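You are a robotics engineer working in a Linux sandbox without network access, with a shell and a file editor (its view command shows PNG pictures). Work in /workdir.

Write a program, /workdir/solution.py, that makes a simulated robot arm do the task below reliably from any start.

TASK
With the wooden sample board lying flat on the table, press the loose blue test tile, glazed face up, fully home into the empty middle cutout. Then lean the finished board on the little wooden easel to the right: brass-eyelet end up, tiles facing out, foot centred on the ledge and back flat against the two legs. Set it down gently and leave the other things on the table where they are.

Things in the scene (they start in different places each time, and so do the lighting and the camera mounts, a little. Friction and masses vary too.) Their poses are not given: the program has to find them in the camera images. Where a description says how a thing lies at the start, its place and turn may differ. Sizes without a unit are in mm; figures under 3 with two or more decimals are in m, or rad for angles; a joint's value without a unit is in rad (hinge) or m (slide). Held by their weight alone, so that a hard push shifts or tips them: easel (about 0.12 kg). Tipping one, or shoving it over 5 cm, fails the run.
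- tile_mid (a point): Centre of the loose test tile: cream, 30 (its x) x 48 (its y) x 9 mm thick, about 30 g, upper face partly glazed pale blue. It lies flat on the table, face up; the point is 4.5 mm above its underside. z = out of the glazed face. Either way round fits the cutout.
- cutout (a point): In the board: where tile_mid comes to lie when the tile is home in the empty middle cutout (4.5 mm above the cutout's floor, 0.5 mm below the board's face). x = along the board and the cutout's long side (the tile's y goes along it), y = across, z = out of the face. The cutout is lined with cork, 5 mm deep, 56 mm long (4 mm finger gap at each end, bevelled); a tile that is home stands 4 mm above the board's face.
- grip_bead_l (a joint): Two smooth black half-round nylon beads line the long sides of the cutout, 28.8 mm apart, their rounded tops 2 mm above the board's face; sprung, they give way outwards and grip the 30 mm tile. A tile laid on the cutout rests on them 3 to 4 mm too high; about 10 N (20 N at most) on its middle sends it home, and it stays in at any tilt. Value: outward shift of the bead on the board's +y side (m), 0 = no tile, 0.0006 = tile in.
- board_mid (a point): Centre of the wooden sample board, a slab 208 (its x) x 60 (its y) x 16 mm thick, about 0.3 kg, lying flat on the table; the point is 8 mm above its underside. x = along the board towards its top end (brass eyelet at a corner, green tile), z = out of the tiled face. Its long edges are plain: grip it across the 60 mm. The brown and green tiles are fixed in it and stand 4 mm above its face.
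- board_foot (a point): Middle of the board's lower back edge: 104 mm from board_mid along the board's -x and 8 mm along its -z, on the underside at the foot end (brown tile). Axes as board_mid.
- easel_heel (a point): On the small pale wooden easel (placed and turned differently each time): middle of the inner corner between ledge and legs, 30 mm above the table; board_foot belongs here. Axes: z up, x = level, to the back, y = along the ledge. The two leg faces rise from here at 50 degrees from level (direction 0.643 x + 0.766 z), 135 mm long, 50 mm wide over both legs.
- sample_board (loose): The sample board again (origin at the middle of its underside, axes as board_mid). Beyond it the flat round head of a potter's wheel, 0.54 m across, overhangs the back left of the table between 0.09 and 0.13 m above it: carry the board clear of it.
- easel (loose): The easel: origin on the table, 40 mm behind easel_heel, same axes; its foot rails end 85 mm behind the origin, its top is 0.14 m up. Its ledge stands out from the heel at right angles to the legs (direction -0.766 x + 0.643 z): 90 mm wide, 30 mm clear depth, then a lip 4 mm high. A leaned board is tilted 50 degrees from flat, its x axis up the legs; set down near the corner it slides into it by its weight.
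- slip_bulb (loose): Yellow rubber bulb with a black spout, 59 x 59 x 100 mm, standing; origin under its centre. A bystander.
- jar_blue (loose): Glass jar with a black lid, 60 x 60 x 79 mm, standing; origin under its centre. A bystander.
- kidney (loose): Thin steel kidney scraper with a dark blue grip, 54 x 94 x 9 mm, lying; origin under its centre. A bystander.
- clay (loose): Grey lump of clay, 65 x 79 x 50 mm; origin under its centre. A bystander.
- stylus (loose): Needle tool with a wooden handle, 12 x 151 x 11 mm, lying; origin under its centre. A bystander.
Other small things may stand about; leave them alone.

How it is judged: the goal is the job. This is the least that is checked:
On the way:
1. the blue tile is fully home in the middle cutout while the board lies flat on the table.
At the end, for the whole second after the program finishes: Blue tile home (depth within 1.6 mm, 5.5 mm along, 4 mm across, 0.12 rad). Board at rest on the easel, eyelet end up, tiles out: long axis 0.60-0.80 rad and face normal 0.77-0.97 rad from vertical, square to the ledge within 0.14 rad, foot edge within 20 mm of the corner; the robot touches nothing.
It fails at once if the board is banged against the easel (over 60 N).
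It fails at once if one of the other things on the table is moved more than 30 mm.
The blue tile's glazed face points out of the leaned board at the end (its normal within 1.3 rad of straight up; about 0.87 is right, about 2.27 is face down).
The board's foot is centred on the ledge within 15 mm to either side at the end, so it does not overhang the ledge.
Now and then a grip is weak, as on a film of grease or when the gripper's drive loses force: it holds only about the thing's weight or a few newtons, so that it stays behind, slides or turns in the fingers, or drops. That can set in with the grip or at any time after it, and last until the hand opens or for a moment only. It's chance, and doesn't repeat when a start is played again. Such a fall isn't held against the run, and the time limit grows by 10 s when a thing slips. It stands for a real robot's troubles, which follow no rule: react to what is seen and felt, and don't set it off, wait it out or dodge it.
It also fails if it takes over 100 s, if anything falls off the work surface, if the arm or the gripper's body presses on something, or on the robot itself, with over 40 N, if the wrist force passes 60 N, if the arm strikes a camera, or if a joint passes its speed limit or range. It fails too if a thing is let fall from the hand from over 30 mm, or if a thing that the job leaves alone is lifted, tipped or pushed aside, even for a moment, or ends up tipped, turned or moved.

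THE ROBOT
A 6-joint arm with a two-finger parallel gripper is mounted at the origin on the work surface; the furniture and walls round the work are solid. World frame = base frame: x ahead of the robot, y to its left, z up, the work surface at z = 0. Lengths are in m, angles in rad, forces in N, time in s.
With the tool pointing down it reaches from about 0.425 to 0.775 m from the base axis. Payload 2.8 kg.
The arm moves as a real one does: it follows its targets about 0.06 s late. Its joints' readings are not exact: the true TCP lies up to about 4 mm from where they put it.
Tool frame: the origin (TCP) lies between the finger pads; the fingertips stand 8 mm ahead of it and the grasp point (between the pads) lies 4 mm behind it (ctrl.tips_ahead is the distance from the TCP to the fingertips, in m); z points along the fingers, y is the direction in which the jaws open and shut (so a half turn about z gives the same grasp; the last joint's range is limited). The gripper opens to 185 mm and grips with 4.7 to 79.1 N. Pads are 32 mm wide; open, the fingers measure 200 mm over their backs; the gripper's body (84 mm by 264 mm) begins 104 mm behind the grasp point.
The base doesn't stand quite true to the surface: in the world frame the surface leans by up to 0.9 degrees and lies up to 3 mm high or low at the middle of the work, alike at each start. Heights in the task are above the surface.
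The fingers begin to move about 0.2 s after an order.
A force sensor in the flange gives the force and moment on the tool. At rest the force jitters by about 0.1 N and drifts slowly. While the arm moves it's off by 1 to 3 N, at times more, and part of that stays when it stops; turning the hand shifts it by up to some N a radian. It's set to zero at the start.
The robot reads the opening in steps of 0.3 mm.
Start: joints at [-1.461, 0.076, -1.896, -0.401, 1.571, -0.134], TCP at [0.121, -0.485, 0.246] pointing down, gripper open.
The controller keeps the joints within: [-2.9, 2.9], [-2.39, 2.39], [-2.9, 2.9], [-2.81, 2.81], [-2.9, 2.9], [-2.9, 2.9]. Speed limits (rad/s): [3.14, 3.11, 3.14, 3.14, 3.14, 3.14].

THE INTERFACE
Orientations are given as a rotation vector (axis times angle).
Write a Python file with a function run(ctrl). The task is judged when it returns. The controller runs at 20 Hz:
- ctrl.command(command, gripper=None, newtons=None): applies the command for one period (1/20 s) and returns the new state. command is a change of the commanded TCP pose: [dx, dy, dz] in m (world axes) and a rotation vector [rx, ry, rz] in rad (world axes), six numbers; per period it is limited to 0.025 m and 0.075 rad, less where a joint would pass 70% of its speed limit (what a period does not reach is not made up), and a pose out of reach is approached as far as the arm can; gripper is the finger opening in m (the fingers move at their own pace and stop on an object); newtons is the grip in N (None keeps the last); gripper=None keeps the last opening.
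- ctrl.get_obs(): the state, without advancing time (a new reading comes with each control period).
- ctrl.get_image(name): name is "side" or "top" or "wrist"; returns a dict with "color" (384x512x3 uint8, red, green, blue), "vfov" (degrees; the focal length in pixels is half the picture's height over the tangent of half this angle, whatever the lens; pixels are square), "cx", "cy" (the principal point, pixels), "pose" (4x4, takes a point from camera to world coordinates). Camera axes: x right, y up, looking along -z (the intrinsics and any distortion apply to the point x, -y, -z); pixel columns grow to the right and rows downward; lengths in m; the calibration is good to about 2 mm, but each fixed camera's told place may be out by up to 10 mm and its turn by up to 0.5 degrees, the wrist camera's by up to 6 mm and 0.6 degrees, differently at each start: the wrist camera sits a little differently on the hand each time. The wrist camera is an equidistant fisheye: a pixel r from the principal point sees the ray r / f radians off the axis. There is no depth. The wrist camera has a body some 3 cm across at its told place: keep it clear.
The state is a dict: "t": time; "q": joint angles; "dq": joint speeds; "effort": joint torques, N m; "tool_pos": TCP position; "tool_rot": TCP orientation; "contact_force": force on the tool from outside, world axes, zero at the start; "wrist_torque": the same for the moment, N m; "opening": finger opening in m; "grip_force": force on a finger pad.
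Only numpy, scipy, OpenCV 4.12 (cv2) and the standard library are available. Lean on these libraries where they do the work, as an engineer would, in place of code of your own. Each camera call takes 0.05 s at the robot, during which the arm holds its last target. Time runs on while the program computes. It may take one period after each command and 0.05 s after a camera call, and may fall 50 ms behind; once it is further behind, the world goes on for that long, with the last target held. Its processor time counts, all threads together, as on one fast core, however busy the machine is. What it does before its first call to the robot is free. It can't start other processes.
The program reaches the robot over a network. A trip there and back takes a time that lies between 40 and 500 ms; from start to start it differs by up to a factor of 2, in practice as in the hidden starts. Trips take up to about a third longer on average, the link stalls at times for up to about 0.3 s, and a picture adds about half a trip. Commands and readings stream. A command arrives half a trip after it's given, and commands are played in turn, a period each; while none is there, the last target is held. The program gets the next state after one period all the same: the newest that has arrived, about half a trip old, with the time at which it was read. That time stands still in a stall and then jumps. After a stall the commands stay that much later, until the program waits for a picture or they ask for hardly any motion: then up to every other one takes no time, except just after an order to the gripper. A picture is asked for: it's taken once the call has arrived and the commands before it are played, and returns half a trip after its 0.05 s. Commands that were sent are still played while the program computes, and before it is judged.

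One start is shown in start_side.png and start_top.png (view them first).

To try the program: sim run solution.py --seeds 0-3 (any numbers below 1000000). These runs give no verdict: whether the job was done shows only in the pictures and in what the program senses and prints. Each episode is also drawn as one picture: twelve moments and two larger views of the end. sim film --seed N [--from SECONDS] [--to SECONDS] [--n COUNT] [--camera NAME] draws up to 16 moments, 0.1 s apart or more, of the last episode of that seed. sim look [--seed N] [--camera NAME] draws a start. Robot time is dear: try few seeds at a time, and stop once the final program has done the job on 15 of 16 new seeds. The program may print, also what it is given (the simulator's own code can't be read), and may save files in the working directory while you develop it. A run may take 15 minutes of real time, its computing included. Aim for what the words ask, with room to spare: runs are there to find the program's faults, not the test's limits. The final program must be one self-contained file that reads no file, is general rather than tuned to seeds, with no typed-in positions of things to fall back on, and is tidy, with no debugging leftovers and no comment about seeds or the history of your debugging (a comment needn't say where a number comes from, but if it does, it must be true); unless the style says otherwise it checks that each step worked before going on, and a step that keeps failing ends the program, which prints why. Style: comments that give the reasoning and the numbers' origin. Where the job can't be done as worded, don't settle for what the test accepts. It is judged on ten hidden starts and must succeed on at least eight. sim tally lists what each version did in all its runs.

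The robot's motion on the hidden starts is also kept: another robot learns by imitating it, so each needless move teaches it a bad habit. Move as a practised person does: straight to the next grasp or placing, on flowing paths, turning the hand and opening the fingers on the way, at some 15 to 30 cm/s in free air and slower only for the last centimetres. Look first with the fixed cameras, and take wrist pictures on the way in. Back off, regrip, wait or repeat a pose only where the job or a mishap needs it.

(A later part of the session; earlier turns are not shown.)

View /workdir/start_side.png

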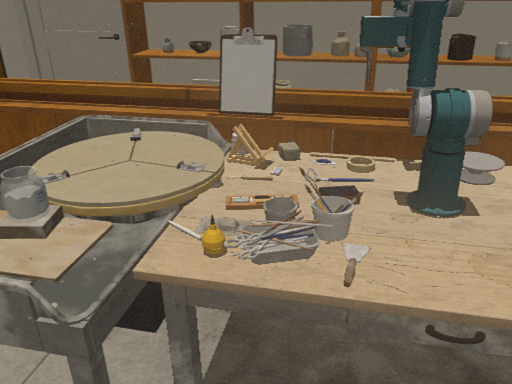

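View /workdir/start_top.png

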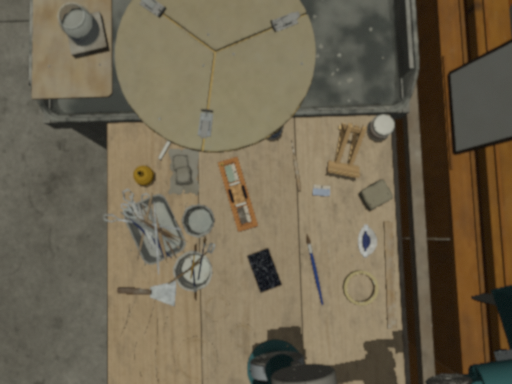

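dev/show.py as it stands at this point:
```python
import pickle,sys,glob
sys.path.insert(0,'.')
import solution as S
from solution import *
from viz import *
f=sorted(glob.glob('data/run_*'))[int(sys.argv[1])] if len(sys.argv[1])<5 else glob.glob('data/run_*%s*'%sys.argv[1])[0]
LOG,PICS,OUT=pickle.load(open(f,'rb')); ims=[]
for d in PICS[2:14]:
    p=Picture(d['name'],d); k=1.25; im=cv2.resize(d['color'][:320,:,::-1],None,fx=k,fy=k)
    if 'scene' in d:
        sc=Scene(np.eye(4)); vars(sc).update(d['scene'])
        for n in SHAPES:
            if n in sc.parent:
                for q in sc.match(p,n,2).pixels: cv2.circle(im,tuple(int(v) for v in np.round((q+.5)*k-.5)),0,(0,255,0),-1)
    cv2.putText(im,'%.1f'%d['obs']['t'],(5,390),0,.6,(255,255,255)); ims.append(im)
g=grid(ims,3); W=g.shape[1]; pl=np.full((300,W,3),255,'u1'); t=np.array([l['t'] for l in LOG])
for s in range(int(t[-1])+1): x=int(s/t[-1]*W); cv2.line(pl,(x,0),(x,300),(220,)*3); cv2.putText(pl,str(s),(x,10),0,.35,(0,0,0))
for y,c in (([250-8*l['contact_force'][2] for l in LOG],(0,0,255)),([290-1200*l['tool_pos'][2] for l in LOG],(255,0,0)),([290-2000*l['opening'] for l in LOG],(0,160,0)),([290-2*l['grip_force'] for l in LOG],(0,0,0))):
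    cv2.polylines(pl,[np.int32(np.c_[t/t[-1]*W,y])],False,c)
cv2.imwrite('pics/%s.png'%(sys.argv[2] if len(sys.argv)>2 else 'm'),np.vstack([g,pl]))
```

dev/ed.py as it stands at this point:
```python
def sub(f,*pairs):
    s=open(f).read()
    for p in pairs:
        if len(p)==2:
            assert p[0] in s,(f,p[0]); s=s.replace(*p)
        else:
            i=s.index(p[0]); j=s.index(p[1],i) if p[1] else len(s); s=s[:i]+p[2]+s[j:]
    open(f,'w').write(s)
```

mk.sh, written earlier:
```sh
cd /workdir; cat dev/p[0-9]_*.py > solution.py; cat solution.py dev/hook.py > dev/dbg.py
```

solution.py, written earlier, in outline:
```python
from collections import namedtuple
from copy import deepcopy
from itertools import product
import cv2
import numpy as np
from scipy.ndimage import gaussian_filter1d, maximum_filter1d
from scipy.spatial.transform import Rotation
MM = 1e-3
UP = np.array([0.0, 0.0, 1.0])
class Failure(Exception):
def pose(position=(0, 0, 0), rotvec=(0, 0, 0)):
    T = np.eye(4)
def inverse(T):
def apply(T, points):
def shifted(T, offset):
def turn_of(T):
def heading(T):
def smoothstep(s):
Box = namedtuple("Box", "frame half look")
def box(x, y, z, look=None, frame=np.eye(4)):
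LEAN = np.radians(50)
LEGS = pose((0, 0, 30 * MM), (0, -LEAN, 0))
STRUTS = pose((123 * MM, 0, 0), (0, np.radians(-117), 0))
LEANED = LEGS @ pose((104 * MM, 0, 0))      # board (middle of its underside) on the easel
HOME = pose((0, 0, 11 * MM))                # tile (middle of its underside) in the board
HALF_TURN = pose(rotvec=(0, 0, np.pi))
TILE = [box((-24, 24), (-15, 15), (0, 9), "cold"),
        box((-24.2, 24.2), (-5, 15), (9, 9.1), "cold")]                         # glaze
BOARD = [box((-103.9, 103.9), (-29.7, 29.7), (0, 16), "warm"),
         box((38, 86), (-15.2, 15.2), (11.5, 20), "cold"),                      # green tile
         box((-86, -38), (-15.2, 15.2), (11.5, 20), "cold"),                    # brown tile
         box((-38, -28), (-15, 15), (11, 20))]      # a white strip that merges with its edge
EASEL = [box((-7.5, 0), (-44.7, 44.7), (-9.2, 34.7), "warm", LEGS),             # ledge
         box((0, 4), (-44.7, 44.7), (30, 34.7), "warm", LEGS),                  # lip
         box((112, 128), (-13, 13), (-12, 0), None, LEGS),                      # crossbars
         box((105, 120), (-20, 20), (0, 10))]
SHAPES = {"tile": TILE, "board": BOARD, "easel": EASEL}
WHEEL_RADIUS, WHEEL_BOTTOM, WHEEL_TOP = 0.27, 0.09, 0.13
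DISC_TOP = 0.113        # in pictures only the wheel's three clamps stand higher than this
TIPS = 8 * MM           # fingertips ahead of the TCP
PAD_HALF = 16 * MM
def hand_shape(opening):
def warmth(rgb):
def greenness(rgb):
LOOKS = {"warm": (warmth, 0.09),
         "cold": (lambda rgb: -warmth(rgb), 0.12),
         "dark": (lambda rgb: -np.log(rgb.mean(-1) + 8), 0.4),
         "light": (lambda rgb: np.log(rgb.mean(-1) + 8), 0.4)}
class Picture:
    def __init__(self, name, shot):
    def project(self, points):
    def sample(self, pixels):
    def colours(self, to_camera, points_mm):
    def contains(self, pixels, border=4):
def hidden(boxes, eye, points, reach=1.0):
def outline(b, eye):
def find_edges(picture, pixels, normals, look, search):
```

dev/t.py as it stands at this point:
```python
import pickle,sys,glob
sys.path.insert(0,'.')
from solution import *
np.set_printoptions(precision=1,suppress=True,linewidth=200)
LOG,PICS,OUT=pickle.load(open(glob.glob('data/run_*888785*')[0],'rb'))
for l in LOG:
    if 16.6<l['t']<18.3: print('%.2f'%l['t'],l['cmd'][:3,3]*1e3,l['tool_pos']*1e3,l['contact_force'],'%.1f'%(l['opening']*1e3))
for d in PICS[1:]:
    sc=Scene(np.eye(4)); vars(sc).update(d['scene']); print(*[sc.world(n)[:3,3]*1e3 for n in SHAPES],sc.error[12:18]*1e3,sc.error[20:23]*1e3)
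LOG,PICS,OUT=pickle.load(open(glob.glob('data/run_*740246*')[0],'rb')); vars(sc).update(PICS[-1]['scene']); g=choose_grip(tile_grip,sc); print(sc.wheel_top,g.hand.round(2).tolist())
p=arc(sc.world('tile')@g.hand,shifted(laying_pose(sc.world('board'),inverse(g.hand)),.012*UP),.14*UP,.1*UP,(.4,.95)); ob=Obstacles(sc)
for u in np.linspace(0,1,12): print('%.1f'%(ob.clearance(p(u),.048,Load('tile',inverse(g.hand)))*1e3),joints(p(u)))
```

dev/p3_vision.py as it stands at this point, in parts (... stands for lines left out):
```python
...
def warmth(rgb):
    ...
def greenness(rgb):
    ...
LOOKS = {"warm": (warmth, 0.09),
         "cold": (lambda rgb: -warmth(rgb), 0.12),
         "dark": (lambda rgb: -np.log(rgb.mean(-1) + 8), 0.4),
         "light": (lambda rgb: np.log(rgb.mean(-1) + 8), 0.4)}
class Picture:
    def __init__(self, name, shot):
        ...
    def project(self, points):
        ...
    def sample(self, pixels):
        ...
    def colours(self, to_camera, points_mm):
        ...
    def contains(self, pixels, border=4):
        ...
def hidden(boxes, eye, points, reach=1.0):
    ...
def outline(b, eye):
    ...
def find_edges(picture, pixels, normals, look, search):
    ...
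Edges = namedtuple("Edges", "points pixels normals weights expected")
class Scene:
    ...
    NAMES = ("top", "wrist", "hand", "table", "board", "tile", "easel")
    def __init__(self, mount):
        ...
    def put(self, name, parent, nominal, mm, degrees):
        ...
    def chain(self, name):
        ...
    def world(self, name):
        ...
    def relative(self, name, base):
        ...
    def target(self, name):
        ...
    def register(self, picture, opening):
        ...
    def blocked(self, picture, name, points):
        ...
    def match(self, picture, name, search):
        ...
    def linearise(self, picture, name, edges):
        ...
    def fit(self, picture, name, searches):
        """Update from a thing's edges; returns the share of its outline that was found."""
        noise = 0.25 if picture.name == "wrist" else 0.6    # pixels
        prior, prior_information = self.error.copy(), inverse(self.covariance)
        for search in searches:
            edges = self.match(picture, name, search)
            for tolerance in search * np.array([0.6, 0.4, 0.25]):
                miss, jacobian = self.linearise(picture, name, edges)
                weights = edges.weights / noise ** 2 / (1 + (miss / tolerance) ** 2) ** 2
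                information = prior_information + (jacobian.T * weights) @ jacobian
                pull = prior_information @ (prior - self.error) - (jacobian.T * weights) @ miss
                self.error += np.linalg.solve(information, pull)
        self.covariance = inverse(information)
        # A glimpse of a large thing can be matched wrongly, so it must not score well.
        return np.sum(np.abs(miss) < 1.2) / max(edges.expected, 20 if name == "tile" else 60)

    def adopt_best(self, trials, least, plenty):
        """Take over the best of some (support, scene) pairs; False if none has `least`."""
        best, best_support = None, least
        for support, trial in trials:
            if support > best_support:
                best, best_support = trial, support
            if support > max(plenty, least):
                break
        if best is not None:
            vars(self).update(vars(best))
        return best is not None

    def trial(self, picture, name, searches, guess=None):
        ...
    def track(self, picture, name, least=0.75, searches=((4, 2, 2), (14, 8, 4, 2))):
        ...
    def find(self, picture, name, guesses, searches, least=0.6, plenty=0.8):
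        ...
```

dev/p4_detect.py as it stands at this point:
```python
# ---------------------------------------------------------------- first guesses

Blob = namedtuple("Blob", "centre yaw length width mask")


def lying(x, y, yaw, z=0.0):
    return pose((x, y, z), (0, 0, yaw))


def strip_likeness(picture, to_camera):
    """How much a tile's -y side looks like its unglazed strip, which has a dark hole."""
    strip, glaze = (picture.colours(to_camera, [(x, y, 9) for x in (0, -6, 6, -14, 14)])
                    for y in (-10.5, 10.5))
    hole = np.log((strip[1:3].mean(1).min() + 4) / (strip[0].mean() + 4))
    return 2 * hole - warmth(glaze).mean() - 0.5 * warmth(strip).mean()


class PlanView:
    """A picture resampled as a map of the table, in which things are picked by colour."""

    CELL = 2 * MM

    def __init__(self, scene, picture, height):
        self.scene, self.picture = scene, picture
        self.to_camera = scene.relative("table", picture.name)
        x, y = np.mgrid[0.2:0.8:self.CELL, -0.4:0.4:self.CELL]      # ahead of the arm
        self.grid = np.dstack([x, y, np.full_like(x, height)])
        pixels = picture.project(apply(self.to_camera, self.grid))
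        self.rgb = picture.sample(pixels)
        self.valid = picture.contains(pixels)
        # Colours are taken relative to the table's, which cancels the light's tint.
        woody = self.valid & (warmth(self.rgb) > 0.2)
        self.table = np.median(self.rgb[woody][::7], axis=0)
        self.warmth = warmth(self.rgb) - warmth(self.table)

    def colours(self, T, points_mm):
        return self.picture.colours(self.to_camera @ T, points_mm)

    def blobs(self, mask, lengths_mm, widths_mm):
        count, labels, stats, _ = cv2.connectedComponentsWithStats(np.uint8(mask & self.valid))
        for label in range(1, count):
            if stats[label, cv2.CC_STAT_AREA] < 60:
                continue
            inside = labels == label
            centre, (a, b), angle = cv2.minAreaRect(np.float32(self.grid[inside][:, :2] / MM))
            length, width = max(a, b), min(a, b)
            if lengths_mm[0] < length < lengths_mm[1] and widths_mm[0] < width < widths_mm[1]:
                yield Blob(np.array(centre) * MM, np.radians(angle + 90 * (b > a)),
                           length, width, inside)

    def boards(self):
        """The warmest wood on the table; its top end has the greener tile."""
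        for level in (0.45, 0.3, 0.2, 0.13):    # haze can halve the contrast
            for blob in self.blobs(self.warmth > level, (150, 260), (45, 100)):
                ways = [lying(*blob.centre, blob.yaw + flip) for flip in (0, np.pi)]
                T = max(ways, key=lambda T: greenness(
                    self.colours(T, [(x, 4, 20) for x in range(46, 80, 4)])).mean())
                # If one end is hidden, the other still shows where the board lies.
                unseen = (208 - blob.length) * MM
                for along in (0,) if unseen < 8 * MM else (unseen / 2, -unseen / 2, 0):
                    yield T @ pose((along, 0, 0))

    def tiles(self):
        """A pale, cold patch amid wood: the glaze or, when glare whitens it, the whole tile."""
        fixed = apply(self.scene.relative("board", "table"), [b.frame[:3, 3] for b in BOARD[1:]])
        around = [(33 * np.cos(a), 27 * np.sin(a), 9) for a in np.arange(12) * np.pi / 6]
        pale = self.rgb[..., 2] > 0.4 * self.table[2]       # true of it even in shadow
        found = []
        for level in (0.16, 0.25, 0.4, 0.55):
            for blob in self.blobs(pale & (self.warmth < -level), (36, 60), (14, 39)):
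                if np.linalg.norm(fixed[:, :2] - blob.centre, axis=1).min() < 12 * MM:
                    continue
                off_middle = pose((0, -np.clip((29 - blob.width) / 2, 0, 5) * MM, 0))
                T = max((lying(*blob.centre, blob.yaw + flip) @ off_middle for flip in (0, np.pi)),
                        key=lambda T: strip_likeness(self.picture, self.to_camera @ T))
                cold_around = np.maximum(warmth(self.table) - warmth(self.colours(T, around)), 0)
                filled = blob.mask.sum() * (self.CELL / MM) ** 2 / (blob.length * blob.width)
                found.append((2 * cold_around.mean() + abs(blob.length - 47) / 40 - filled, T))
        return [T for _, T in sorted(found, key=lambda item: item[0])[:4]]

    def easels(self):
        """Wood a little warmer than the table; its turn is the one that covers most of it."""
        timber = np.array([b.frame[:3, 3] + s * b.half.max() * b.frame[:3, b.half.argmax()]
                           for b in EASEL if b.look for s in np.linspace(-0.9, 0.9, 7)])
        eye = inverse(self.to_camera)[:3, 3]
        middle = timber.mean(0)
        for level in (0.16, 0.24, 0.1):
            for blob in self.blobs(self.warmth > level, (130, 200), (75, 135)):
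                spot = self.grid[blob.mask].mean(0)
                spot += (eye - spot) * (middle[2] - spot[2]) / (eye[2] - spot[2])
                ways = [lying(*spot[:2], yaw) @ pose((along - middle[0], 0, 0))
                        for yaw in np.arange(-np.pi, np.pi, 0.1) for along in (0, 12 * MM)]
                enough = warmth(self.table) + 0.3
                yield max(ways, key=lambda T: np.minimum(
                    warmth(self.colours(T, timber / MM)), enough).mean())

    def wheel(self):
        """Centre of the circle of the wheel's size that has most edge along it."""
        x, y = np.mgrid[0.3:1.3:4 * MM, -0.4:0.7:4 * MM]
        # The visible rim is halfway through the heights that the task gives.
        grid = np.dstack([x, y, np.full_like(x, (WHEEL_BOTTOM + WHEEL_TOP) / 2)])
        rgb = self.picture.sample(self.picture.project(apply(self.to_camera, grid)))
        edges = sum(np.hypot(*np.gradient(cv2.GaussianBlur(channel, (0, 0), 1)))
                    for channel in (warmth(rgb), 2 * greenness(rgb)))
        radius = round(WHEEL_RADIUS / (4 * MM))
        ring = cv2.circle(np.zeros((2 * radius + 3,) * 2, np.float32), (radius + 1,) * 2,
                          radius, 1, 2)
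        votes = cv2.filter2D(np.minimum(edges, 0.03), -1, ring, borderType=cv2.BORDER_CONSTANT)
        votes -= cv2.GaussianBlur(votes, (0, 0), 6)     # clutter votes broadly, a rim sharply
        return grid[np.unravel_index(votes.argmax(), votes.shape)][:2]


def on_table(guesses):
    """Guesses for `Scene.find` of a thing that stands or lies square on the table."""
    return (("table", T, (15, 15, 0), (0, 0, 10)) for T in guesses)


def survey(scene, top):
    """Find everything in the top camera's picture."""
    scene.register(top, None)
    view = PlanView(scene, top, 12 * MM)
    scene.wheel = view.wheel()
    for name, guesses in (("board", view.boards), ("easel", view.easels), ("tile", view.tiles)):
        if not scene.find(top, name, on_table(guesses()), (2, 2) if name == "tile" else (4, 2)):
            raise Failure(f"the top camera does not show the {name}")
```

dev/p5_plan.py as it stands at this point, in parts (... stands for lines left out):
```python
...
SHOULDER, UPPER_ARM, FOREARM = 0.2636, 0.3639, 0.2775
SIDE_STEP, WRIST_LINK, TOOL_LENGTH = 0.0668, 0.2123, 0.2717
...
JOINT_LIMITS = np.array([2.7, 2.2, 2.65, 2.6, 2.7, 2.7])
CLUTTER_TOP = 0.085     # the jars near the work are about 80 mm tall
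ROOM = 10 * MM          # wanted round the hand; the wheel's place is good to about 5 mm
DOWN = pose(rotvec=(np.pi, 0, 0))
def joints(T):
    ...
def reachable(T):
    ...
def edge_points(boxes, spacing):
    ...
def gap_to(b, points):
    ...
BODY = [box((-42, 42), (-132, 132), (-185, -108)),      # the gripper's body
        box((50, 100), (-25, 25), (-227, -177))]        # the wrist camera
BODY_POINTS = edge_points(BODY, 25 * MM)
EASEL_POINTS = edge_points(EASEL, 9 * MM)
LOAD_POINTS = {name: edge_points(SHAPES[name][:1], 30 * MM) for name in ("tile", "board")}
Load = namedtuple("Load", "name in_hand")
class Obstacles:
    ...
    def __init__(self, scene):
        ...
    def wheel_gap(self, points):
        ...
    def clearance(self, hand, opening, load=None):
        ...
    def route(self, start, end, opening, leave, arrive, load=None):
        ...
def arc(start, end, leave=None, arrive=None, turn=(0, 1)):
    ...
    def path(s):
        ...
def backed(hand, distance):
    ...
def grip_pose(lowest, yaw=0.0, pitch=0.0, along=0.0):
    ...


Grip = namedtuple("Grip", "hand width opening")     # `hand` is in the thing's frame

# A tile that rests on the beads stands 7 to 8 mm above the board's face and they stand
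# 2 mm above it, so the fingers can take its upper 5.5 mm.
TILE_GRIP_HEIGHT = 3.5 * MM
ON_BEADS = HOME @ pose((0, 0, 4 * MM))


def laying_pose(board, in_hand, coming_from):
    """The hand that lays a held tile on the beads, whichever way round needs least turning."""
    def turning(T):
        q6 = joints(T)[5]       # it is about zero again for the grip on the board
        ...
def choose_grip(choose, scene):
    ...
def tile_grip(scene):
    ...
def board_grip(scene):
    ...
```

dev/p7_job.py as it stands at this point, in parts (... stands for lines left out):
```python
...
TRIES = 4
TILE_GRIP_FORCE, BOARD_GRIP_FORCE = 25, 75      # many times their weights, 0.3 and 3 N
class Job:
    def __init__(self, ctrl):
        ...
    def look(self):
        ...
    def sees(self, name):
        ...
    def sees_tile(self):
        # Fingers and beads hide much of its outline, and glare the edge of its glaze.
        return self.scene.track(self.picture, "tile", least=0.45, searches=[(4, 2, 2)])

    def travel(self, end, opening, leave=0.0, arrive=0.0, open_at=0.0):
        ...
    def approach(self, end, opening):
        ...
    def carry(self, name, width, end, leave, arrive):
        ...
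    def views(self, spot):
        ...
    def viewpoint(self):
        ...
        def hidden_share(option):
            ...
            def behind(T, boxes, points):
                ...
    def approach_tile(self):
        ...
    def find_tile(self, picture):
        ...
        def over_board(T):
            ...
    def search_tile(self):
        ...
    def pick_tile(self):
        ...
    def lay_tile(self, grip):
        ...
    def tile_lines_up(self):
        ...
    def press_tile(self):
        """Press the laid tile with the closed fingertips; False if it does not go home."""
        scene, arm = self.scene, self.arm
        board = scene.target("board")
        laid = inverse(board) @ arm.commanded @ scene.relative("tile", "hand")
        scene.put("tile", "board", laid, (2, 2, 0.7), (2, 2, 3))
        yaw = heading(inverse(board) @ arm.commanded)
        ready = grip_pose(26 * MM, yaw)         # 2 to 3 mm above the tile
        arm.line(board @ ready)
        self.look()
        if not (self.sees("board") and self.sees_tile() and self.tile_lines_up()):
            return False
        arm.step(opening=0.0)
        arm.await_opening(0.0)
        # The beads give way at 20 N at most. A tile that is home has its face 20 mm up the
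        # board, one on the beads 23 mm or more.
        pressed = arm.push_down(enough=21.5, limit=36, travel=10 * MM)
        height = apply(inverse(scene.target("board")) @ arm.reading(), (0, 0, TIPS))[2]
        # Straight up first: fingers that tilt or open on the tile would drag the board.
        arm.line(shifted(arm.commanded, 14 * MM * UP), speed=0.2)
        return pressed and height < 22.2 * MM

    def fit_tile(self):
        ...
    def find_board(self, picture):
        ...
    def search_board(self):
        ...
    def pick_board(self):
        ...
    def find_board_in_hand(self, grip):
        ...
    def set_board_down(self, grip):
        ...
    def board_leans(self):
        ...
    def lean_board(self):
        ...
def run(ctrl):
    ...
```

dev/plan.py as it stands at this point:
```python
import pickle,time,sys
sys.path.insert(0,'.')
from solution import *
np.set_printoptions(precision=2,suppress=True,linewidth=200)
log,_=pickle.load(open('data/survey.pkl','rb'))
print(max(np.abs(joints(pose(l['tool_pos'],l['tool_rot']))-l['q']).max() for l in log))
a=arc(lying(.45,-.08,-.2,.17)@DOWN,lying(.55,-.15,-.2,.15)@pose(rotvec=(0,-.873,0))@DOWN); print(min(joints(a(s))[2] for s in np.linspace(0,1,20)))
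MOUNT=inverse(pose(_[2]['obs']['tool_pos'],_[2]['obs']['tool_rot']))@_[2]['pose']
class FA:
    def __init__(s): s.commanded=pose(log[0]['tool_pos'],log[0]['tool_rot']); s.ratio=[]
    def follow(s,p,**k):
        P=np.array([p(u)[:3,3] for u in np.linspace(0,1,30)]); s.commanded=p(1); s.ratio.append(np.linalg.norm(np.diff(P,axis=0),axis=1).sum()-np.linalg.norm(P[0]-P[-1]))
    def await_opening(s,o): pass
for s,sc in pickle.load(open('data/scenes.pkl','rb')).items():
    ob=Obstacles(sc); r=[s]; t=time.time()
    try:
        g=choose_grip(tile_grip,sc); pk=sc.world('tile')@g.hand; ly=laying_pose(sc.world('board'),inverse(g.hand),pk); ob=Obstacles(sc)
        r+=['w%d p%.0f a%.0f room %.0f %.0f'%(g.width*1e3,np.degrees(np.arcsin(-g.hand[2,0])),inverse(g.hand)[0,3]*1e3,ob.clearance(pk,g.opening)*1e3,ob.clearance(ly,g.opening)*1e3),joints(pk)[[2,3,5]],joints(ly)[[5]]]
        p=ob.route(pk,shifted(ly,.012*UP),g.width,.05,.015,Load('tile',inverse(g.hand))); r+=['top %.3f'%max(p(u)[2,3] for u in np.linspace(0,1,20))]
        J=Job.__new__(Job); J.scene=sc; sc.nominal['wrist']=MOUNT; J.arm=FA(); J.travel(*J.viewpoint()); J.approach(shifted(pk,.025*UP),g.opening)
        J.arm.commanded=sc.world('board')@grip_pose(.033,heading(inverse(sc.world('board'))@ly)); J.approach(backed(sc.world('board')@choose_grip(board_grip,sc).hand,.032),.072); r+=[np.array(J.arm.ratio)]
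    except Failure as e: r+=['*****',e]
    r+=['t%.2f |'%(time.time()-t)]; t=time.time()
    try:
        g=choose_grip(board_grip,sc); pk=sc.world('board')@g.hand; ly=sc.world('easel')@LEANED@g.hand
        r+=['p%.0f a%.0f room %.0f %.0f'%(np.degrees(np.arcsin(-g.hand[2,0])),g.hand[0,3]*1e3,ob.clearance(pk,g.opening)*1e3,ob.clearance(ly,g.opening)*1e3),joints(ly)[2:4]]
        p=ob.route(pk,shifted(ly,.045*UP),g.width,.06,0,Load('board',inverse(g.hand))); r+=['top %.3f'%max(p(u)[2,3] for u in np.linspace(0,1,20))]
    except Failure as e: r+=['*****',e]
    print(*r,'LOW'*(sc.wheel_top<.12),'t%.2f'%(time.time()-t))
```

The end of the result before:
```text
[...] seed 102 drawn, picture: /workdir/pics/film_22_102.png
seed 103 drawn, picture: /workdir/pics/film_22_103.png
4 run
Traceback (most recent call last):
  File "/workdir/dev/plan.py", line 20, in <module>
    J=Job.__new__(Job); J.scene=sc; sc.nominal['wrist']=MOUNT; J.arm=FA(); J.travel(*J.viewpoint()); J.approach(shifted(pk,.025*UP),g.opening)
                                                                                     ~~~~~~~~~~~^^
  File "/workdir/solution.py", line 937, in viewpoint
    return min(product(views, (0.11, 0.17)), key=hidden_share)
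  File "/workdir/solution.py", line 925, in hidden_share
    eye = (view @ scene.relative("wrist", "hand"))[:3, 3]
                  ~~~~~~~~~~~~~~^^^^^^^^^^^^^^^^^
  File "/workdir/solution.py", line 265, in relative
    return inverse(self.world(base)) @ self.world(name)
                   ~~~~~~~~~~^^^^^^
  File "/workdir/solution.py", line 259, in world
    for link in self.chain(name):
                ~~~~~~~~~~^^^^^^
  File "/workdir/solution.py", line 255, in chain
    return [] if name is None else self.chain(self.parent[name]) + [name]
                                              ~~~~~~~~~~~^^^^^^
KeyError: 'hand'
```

```bash
cd /workdir; python3 dev/show.py 546608; cat > dev/t.py <<'E'
import pickle,sys,glob
sys.path.insert(0,'.')
from solution import *
np.set_printoptions(precision=1,suppress=True,linewidth=200)
LOG,PICS,OUT=pickle.load(open(glob.glob('data/run_*496966*')[0],'rb'))
for l in LOG[::4]:
    if 10<l['t']<19.3: print('%.2f'%l['t'],l['cmd'][:3,3]*1e3,l['tool_pos']*1e3,l['contact_force'],'%.1f'%(l['opening']*1e3))
for f in sorted(glob.glob('data/run_*'))[-6:]:
    LOG,PICS,OUT=pickle.load(open(f,'rb')); r=[]
    for d in PICS[-2:]:
        sc=Scene(np.eye(4)); vars(sc).update(d['scene']); sc.put('tile','board',sc.relative('tile','board'),(4,2,.01),1); r+=[round(sc.fit(Picture('wrist',d),'tile',(4,2,2)),2),sc.relative('tile','board')[:3,3]*1e3]
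    print(f,*r)
E
python3 dev/t.py
```

View /workdir/pics/m.png

```text
10.15 [497.3  40.3  32.8] [497.6  40.5  36.2] [-3.3 -5.5  0.4] 28.9
10.35 [496.3  39.7  28.7] [498.3  40.5  36.6] [-3.2 -5.1  0. ] 28.9
10.54 [495.5  39.2  25. ] [501.1  40.3  36.4] [-2.6 -5.1  0. ] 28.9
10.75 [495.2  39.   23.9] [497.8  40.4  30.3] [-2.2 -5.8 -0.3] 28.9
10.95 [495.2  39.   23.9] [497.   39.6  26.7] [-1.5 -4.2  3.3] 28.9
11.15 [495.2  39.   23.9] [496.1  39.2  25.2] [-2.8 -4.1  5.8] 28.9
11.33 [495.2  39.   23.9] [496.1  39.   25.1] [-2.9 -5.7  4.3] 34.4
11.55 [495.4  39.   25.4] [496.   38.7  25.1] [-1.3 -6.1  4.6] 35.9
11.75 [495.7  39.   29.5] [495.9  38.7  25. ] [-1.3 -5.7  5.7] 35.9
11.95 [495.9  39.   32. ] [494.4  38.8  24.7] [ 0.5 -5.3 13.9] 35.9
12.72 [495.9  39.   32. ] [495.4  38.2  32.1] [-3.5 -4.6 -0.1] 35.9
12.93 [495.9  39.   32. ] [495.9  38.1  32.6] [-3.2 -4.4  0.1] 35.9
13.12 [495.9  39.   32. ] [496.   38.   32.7] [-3.3 -4.6 -0.1] 30.7
13.32 [495.9  39.   32. ] [496.   38.   32.7] [-3.3 -4.6 -0.3] 2.5
13.52 [495.9  39.   32. ] [496.   38.3  32.7] [-3.5 -4.9 -0. ] 0.3
13.72 [495.9  39.   31.6] [496.   38.6  32.7] [-3.3 -4.6 -0.1] 0.3
13.93 [495.9  39.   31.1] [496.   38.6  32.7] [-3.2 -4.9 -0.1] 0.3
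14.12 [495.9  39.   30.6] [496.   38.6  32.7] [-3.2 -4.7 -0.1] 0.3
14.32 [495.9  39.   30.2] [496.   38.6  32.7] [-3.2 -4.7 -0.1] 0.3
14.53 [495.9  39.   29.7] [496.4  38.6  32.4] [-3.5 -4.9  0.4] 0.3
14.72 [495.9  39.   29.2] [496.4  38.6  31.4] [-3.9 -4.9  0.2] 0.3
14.93 [495.9  39.   28.8] [496.6  38.6  30.8] [-3.4 -4.8  0.7] 0.3
15.12 [495.9  39.   28.3] [496.7  38.5  30.4] [-3.2 -5.1  1.2] 0.3
15.32 [495.9  39.   27.8] [496.8  38.5  30. ] [-3.3 -5.1  1. ] 0.3
15.52 [495.9  39.   27.4] [497.   38.5  29.6] [-3.  -4.9  0.6] 0.3
15.72 [495.9  39.   26.9] [496.3  38.6  28.9] [-3.6 -4.9  0.6] 0.3
15.91 [495.9  39.   26.4] [496.2  38.6  28.3] [-3.5 -5.   1.3] 0.3
16.12 [495.9  39.   26. ] [496.2  38.6  27.9] [-2.8 -5.2  1.5] 0.3
16.32 [495.9  39.   25.5] [496.2  38.6  27.4] [-2.3 -5.   1.6] 0.3
16.52 [495.9  39.   25.1] [496.   38.6  26.8] [-2.4 -5.2  1.5] 0.3
16.72 [495.9  39.   24.7] [496.1  38.6  26.6] [-4.9 -4.9  6.2] 0.3
16.92 [495.9  39.   24.4] [496.5  38.6  26.5] [-5.7 -5.1  9.4] 0.3
17.12 [495.9  39.   24.1] [496.9  38.5  26.5] [-6.6 -5.  12.8] 0.3
17.32 [495.9  39.   23.9] [497.1  38.5  26.5] [-7.2 -4.7 14.8] 0.3
17.52 [495.9  39.   23.6] [497.4  38.5  26.5] [-7.5 -4.8 17.3] 0.3
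17.72 [495.9  39.   23.4] [497.6  38.5  26.5] [-8.3 -4.8 19. ] 0.3
17.93 [495.9  39.   23.2] [497.9  38.5  26.5] [-9.  -4.8 21.1] 0.3
18.12 [495.9  39.   24.1] [498.1  38.5  26.5] [-9.1 -4.7 22.7] 0.3
18.32 [495.9  39.   31.8] [498.2  38.5  26.5] [-9.3 -4.7 23.7] 0.3
18.52 [495.9  39.   37.6] [498.3  38.5  26.5] [-9.1 -4.9 24.2] 0.3
18.72 [496.2  39.1  39.6] [494.3  38.7  28.4] [-3.3 -5.3 -0.5] 0.3
18.93 [497.   39.5  41.6] [494.1  38.7  37.2] [-2.7 -5.4 -0. ] 0.3
19.11 [498.   39.9  42.9] [494.7  38.6  38.7] [-3.7 -5.6 -0.5] 1.8
data/run_1799219206661120.pkl 0.96 [-1.  -0.3 11. ] 0.96 [-0.1 -0.1 11.4]
data/run_1799219243457241.pkl 0.97 [-0.2 -0.2 11. ] 0.99 [ 0.9 -0.  11. ]
data/run_1799219277496966.pkl 1.0 [ 0.7 -0.1 11. ] 1.0 [ 1.5 -0.1 11.3]
data/run_1799219277546608.pkl 1.0 [-0.  -0.3 11. ] 1.0 [ 0.2 -0.3 11.7]
data/run_1799219277603821.pkl 0.96 [-0.7 -0.1 11. ] 0.99 [ 0.1 -0.  11.5]
data/run_1799219277722750.pkl 1.0 [ 0.   0.1 11. ] 1.0 [ 0.5  0.1 11.5]
```

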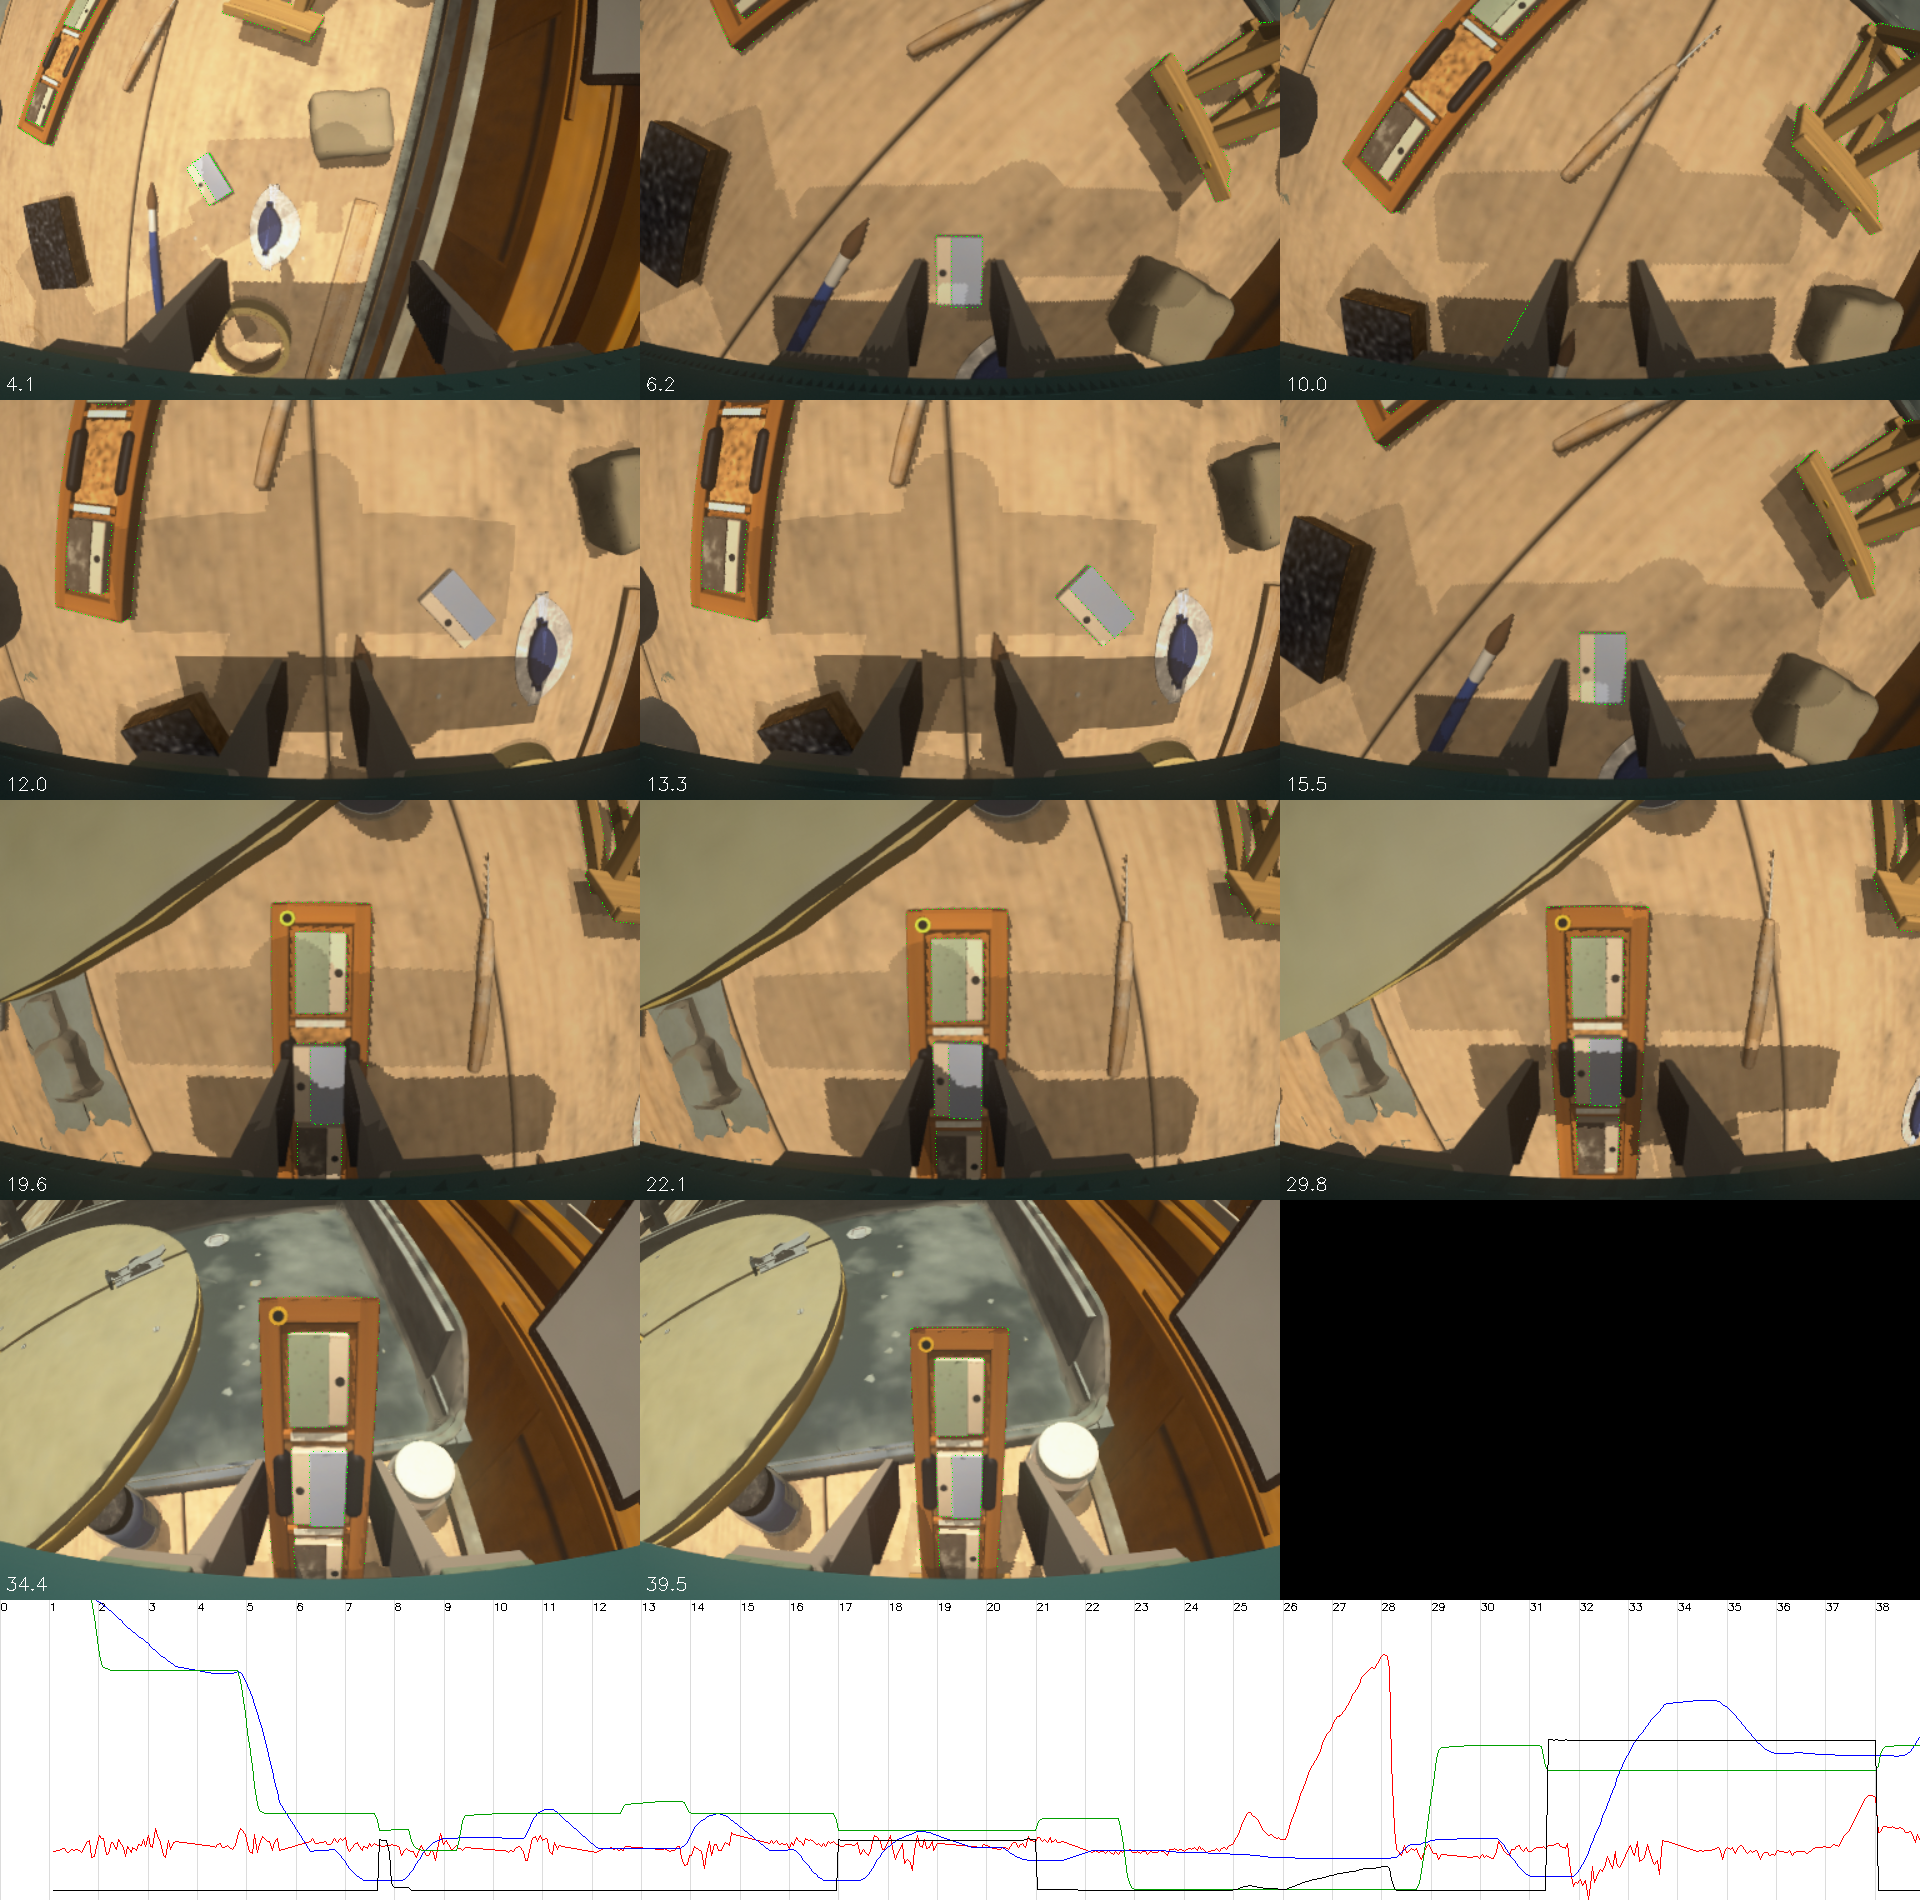

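```bash
cd /workdir; python3 - <<'E'
import sys; sys.path.insert(0,'dev')
from ed import sub
sub('dev/p3_vision.py',("        # A glimpse of","    def adopt_best",'''        # A mere glimpse can be matched wrongly, so it must not score well, unless it is of
        # something known to be between the fingers.
        enough = 25 if self.parent[name] == "hand" else 60
        return np.sum(np.abs(miss) < 1.2) / max(edges.expected, enough)

'''))
sub('dev/p4_detect.py',('''                if np.linalg.norm(fixed[:, :2] - blob.centre, axis=1).min() < 12 * MM:
                    continue
''','''                if np.linalg.norm(fixed[:, :2] - blob.centre, axis=1).min() < 12 * MM:
                    continue
                if self.picture.name == "wrist" and self.behind_hand(blob):
                    continue
'''),("    def boards(","    def boards(",'''    def behind_hand(self, blob):
        scene = self.scene
        points = apply(scene.relative("table", "hand"), self.grid[blob.mask][::5])
        eye = scene.relative("wrist", "hand")[:3, 3]
        return hidden(hand_shape(scene.opening), eye, points).mean() > 0.5

'''))
sub('dev/p5_plan.py',("ON_BEADS = HOME @ pose((0, 0, 4 * MM))","# It is let go about 1.5 mm above them, so that the fingertips do not rub on the beads.\nON_BEADS = HOME @ pose((0, 0, 5 * MM))"))
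sub('dev/p7_job.py',('''        ready = grip_pose(26 * MM, yaw)         # 2 to 3 mm above the tile
        arm.line(board @ ready)
''','''        arm.line(board @ grip_pose(27 * MM, yaw))       # 3 to 4 mm above the tile
'''),("        arm.step(opening=0.0)\n",'''        arm.line(scene.target("board") @ grip_pose(25.7 * MM, yaw), speed=0.02, opening=0.0)
'''),('"tile", least=0.45','"tile", least=0.4'))
sub('dev/plan.py',("sc.nominal['wrist']=MOUNT;","sc.nominal['wrist']=MOUNT; sc.put('hand',None,np.eye(4),1,1);"))
E
sh dev/mk.sh; python3 dev/det.py > data/det.txt; grep -c show data/det.txt; python3 dev/plan.py > data/plan.txt; grep -E '\*\*\*|top 0.2|t0\.[2-9]|LOW' data/plan.txt; grep -oE 'top [0-9.]+ \[[^]]*\]' data/plan.txt | cut -d' ' -f3- | sort | uniq -c
cat > dev/t.py <<'E'
import pickle,sys,glob
sys.path.insert(0,'.')
from solution import *
for f in sorted(glob.glob('data/run_*')):
    LOG,PICS,OUT=pickle.load(open(f,'rb')); r=[]
    for d in PICS[2:]:
        if 'scene' not in d: continue
        sc=Scene(np.eye(4)); vars(sc).update(d['scene'])
        if 'tile' in sc.parent: r+=['%s%.2f'%(sc.parent['tile'][0],sc.fit(Picture('wrist',d),'tile',(2,)))]
    print(f[-10:],*r)
E
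python3 dev/t.py;  sim run dev/dbg.py --seeds 104-111 | grep -vE 'track (easel|board) True|release|drawn|peaks|printed'
```

```text
0
21 w48 p8 a12 room 8 23 [-1.55 -0.83  1.36] [1.7] top 0.047 [0.   0.01 0.  ] t0.09 | p12 a-2 room 11 7 [-2.39 -2.45] top 0.157 LOW t0.01
39 w48 p-8 a-12 room 7 20 [-1.96 -1.01 -2.15] [-1.52] top 0.049 [0. 0. 0.] t0.13 | p18 a-2 room 20 7 [-2.11 -1.93] top 0.161 LOW t0.01
      1 [-0.    0.    0.01]
      1 [-0.    0.    0.04]
     20 [-0.    0.01  0.  ]
      2 [-0.    0.01  0.04]
      2 [-0.  0.  0.]
      1 [0.   0.   0.04]
     47 [0.   0.01 0.  ]
      1 [0.   0.01 0.01]
      1 [0.   0.01 0.02]
      6 [0.   0.01 0.04]
      8 [0. 0. 0.]
419429.pkl t0.94 t0.94 h0.90 b1.00
122820.pkl t1.00 t1.00 h1.00 b0.92
813466.pkl t0.80 t0.90 t0.84 t0.94 h0.74 b0.94
019835.pkl t0.86 t0.72 h0.85 b0.98
495717.pkl t1.00 t0.93 h0.74 b1.00
659755.pkl t0.99 t0.81 h0.99 b0.85 b1.00 b1.00 b0.97
689176.pkl t0.92 t0.99 h1.00 b0.87 b0.96 b1.00 b0.99
650740.pkl t0.76 t0.81 h1.00 b0.87 b1.00 b1.00 b0.97
673745.pkl t0.85 t0.99 h0.80 b0.96 b0.96 b0.96 b0.96
740246.pkl t1.00 t1.00
813274.pkl t0.99 t0.98 h0.80 b0.98 b0.79 b0.99 b0.97
888785.pkl t0.97 t1.00 h0.74 b0.97 b0.49 b0.49 b1.00 b1.00 b1.00 b1.00
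257087.pkl t1.00 t1.00 h0.89 b1.00 b1.00 b1.00 b1.00
661120.pkl t1.00 t0.99 h0.61 b1.00 b0.93 b0.96 b0.97
457241.pkl t0.94 t0.93 h0.86 b0.85 b1.00 b1.00 b0.99
496966.pkl t0.97 t0.94 h0.84 b1.00 b1.00 b1.00 b1.00
546608.pkl t0.81 t0.99 t0.38 t0.00 t0.99 t0.94 h0.84 b0.96 b1.00 b1.00 b1.00
603821.pkl t0.84 t0.94 h0.76 b0.97 b0.99 b0.97 b0.97
722750.pkl t1.00 t0.91 h0.86 b1.00 b0.97 b1.00 b1.00
seed 104: ran (27.85 s, 0.21 s of it while the program computed)
      0.8 /workdir/data/run_1799219391058390.pkl
      3.7   find tile True [0.99] [ 398.8 -124.8   -0.     0.     0.    38.1]
      7.0 pick_tile (0.03, array([-0. , -0.1, -0.3,  0.1,  0.1, -0. ])) lag 8 tilez -2.9 cam [ 3.   3.5 -0.6 -1.5  4.1  0.5]
      9.2   track tile True [0.84] False
     10.6 lay True tile in hand [ 0.1 -0.  11.5] dFz 0.8
     15.8   push True 3.5s sank 5.7 dFz 23.2
     16.2 press True tile [ 0.4 -0.3 14.9] yaw 0.006 tips [ 1.4 -0.2 21.4]
     19.1 pick_board [   4.6   -0.    12.1 -179.6   -0.    12.6]
     22.0   find board True [1.0] [  4.3   0.   12.3 179.    0.1 -12.2]
     24.6   push True 1.3s sank 2.7 dFz 3.3
     26.4   find board True [1.0] [ 618.5 -167.6  110.2   -8.   -49.7  -16.5]
     26.4 leans True [ 0.9  0.  -0.3  0.1 -0.1  0.4]
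    Done: the tile is home and the board leans on the easel.
seed 105: ran (28.37 s, 0.2 s of it while the program computed)
      0.7 /workdir/data/run_1799219391366541.pkl
      3.7   find tile True [0.95] [ 453.3 -172.     0.    -0.     0.  -138.2]
      6.9 pick_tile (0.03, array([-0.2,  0.1, -0.4,  0. ,  0.1, -0. ])) lag 8 tilez -3.3 cam [-3.9 -0.3 -1.1 -1.6  1.2 -8.7]
      9.1   track tile True [0.8] False
     10.4 lay True tile in hand [-0.1  0.  11.5] dFz 0.3
     15.8   push True 3.5s sank 5.7 dFz 22.8
     16.2 press True tile [ 0.5  0.1 15.1] yaw -0.001 tips [ 0.3 -0.5 21.3]
     19.4 pick_board [   6.1   -0.    13.8 -177.8   -0.    28.2]
     22.0   find board True [1.0] [  6.5   0.   14.9 177.3   0.1 -29.5]
     25.1   push True 1.9s sank 7.6 dFz 3.7
     27.0   find board True [0.99] [ 613.2 -215.9  109.5  -10.   -49.5  -20.9]
     27.0 leans True [ 0.2 -0.4 -0.4 -0.1 -0.2  0.2]
    Done: the tile is home and the board leans on the easel.
seed 106: ran (41.11 s, 0.76 s of it while the program computed)
      0.8 /workdir/data/run_1799219391332877.pkl
      4.6   track hand False [0.68, 0.68] False
      4.6   find tile True [0.97] [525.  -85.8  -0.   -0.    0.   89.4]
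      8.2 pick_tile (0.03, array([ 0.5,  0.1, -0.4, -0. ,  0.1,  0. ])) lag 10 tilez -2.7 cam [-0.4  0.5 -2.  -1.5 -4.3  0.6]
     13.2 lay True tile in hand [-8.5  0.1 11.6] dFz 1.3
     19.5   push True 4.3s sank 5.4 dFz 21.6
     20.0 press True tile [ 0.5 -0.3 15. ] yaw -0.003 tips [ 1.9 -1.  21.2]
     23.4 pick_board [   6.1   -0.    13.8 -177.8   -0.    28.2]
    The board slipped; looking for it again.
     25.9   find board False [0.02] [   6.1    0.    13.8 -177.8   -0.    28.2]
     25.9   find board False [0.15, 0.16, 0.13, 0.1, 0.17, 0.08] [   6.1    0.    13.8 -177.8   -0.    28.2]
     25.9   find board False [0.01, 0.26, 0.08, 0.14, 0.03, 0.1, 0.1] [   6.1    0.    13.8 -177.8   -0.    28.2]
     28.0   find board False [0.11] [   6.1    0.    13.8 -177.8   -0.    28.2]
     28.0   find board True [0.9, 0.89, 0.89] [496.2  54.4  -0.   -0.    0.   10.4]
     28.0   find easel True [0.99] [ 535.5 -191.1   -0.     0.     0.   -17.7]
     28.0 leans False [-198.8  221.9   66.3   12.2   49.    26.2]
     31.5 pick_board [   6.1   -0.    13.8 -177.8   -0.    28.2]
     34.4   find board False [0.75] [   6.1    0.    13.8 -177.8   -0.    28.2]
     34.4   find board True [0.74, 0.75, 1.0] [  13.7   -0.1   19.6 -177.1   -0.2   31.7]
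     37.5   push True 1.9s sank 5.3 dFz 2.6
     39.6   find board True [1.0] [ 598.6 -212.2  109.8   -7.4  -49.3  -16.3]
     39.6 leans True [ 0.  -0.3  0.2  0.3  0.3  0.1]
    Done: the tile is home and the board leans on the easel.
seed 107: ran (38.28 s, 0.33 s of it while the program computed)
      1.0 /workdir/data/run_1799219391227093.pkl
      4.0   find tile True [0.97] [421.4 -74.4  -0.    0.    0.   15. ]
      7.6 pick_tile (0.03, array([-0.3,  0.3, -0.3,  0. ,  0.1,  0. ])) lag 10 tilez -2.6 cam [-1.   0.1  2.2 -3.8 -3.9 -7.8]
      9.5   track tile True [0.7] False
     11.0 lay True tile in hand [ 0.2 -0.1 11.5] dFz 1.2
     17.5   push True 4.6s sank 5.8 dFz 22.3
     17.9 press True tile [ 0.9  0.3 15.2] yaw -0.003 tips [ 2.4 -1.2 20.8]
     21.4 pick_board [   6.1   -0.    13.8 -177.8   -0.    28.2]
    The board slipped; looking for it again.
     24.1   find board False [0.07] [   6.1    0.    13.8 -177.8   -0.    28.2]
     24.1   find board True [0.54, 1.0] [478.7  35.   -0.   -0.    0.   13.2]
     24.1   find easel True [0.93] [ 571.5 -151.    -0.    -0.     0.   -11.2]
     24.1 leans False [-208.6  164.5   78.    10.6   49.2   22.8]
     27.5 pick_board [   6.1   -0.    13.8 -177.8   -0.    28.2]
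     31.1   find board True [1.0] [   6.8   -0.1   14.9 -177.4   -0.    29.7]
     34.6   push True 2.4s sank 6.3 dFz 2.8
     36.8   find board True [1.0] [ 637.6 -165.   109.2   -5.   -50.4  -10.4]
     36.8 leans True [ 0.1 -0.7 -0.8 -0.1 -0.5  0.1]
    Done: the tile is home and the board leans on the easel.
seed 108: ran (33.45 s, 0.29 s of it while the program computed)
      1.0 /workdir/data/run_1799219429681208.pkl
      4.0   track hand False [0.75, 0.75] False
      4.0   find tile True [0.88] [ 501.1 -167.9   -0.    -0.     0.   -17.7]
      7.6 pick_tile (0.03, array([ 0. ,  0.2, -0.4,  0. ,  0.1,  0. ])) lag 10 tilez -3.5 cam [ 1.6  3.3  4.3 -0.2  0.6  4. ]
     10.2   track tile True [0.82] False
     11.8 lay True tile in hand [-0.2  0.1 11.5] dFz 0.9
     19.0   push True 5.2s sank 6.3 dFz 21.9
     19.4 press True tile [ 1.  -0.  15.3] yaw 0.001 tips [ 2.5 -0.8 20.6]
     22.9 pick_board [   6.1   -0.    13.8 -177.8   -0.    28.2]
     26.3   find board True [1.0] [   7.    -0.    15.2 -177.4   -0.2   29.2]
     29.8   push True 2.4s sank 7.6 dFz 3.5
     32.0   find board True [1.0] [ 627.5 -226.1  109.4   -4.   -50.1   -8.8]
     32.0 leans True [-0.2 -0.4 -0.3  0.3 -0.2  0.1]
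    Done: the tile is home and the board leans on the easel.
seed 109: ran (28.42 s, 0.33 s of it while the program computed)
      0.8 /workdir/data/run_1799219436174472.pkl
      3.1   find tile True [0.94] [ 392.4 -183.9   -0.    -0.    -0.   100.2]
      6.5 pick_tile (0.03, array([ 0.3,  0.2, -0.3, -0.1,  0.1,  0. ])) lag 9 tilez -2.9 cam [-4.3 -0.5 -1.1 -4.5  3.8  7. ]
      9.0   track tile True [0.74] False
     10.5 lay True tile in hand [-0.7  0.1 11.6] dFz 1.2
     16.1   push True 3.9s sank 5.8 dFz 22.4
     16.6 press True tile [ 0.2  0.  15.3] yaw 0.001 tips [ 1.3 -0.2 21.1]
     19.5 pick_board [   4.6   -0.    12.1 -179.6   -0.    12.6]
     22.4   find board True [0.99] [   4.3   -0.    12.1 -179.4   -0.1   12.8]
     25.1   push True 1.6s sank 3.2 dFz 2.8
     27.0   find board True [1.0] [ 638.5 -219.6  109.3   -5.1  -50.6  -10.6]
     27.0 leans True [ 0.4 -0.5 -1.1 -0.  -0.8  0.1]
    Done: the tile is home and the board leans on the easel.
seed 110: ran (32.43 s, 0.28 s of it while the program computed)
      0.9 /workdir/data/run_1799219452250562.pkl
      3.8   find tile True [0.97] [ 461.6 -123.5   -0.     0.    -0.    60.3]
      7.3 pick_tile (0.048, array([-0.1, -0.3, -0.4,  0. ,  0.1, -0.1])) lag 10 tilez -3.4 cam [ 0.7  4.6 -2.  -3.2 -0.5 -0.4]
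     11.1 lay True tile in hand [-0.2  0.  11.4] dFz 0.4
     17.8   push True 4.7s sank 5.9 dFz 22.8
     18.2 press True tile [ 0.2 -0.6 14. ] yaw -0.003 tips [ 2.7 -0.7 20.9]
     22.9 pick_board [   5.7   -0.    13.5 -178.2   -0.    25.1]
     25.8   find board True [1.0] [   6.5   -0.2   13.2 -178.    -0.1   25.7]
     28.9   push True 1.9s sank 4.8 dFz 3.3
     31.0   find board True [1.0] [ 578.5 -195.3  109.8   -5.6  -49.3  -12.2]
     31.0 leans True [ 0.1 -0.5  0.2  0.1  0.4  0.1]
    Done: the tile is home and the board leans on the easel.
seed 111: ran (30.37 s, 0.2 s of it while the program computed)
      0.9 /workdir/data/run_1799219473814367.pkl
      3.7   find tile True [0.99] [ 443.9 -140.1   -0.     0.     0.   -19. ]
      7.3 pick_tile (0.03, array([-0. ,  0.3, -0.4,  0. ,  0.1, -0. ])) lag 10 tilez -2.9 cam [-0.   2.6 -0.1 -4.3 -0.1 -7.8]
      9.4   track tile True [0.82] False
     10.8 lay True tile in hand [-0.  -0.  11.5] dFz 1.3
     17.2   push True 4.6s sank 6.3 dFz 22.4
     17.7 press True tile [ 0.7  0.1 15.4] yaw 0.002 tips [ 2.5 -0.1 20.7]
     20.9 pick_board [   5.7   -0.    13.5 -178.2   -0.    25.1]
     23.7   find board True [1.0] [  6.   -0.1  14.6 178.1   0.1 -26. ]
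     26.9   push True 2.0s sank 4.9 dFz 2.4
     28.9   find board True [1.0] [ 609.7 -202.1  109.7   -8.6  -49.7  -17.9]
     28.9 leans True [ 0.3 -0.5 -0.3 -0.  -0.2  0.2]
    Done: the tile is home and the board leans on the easel.
8 run
```

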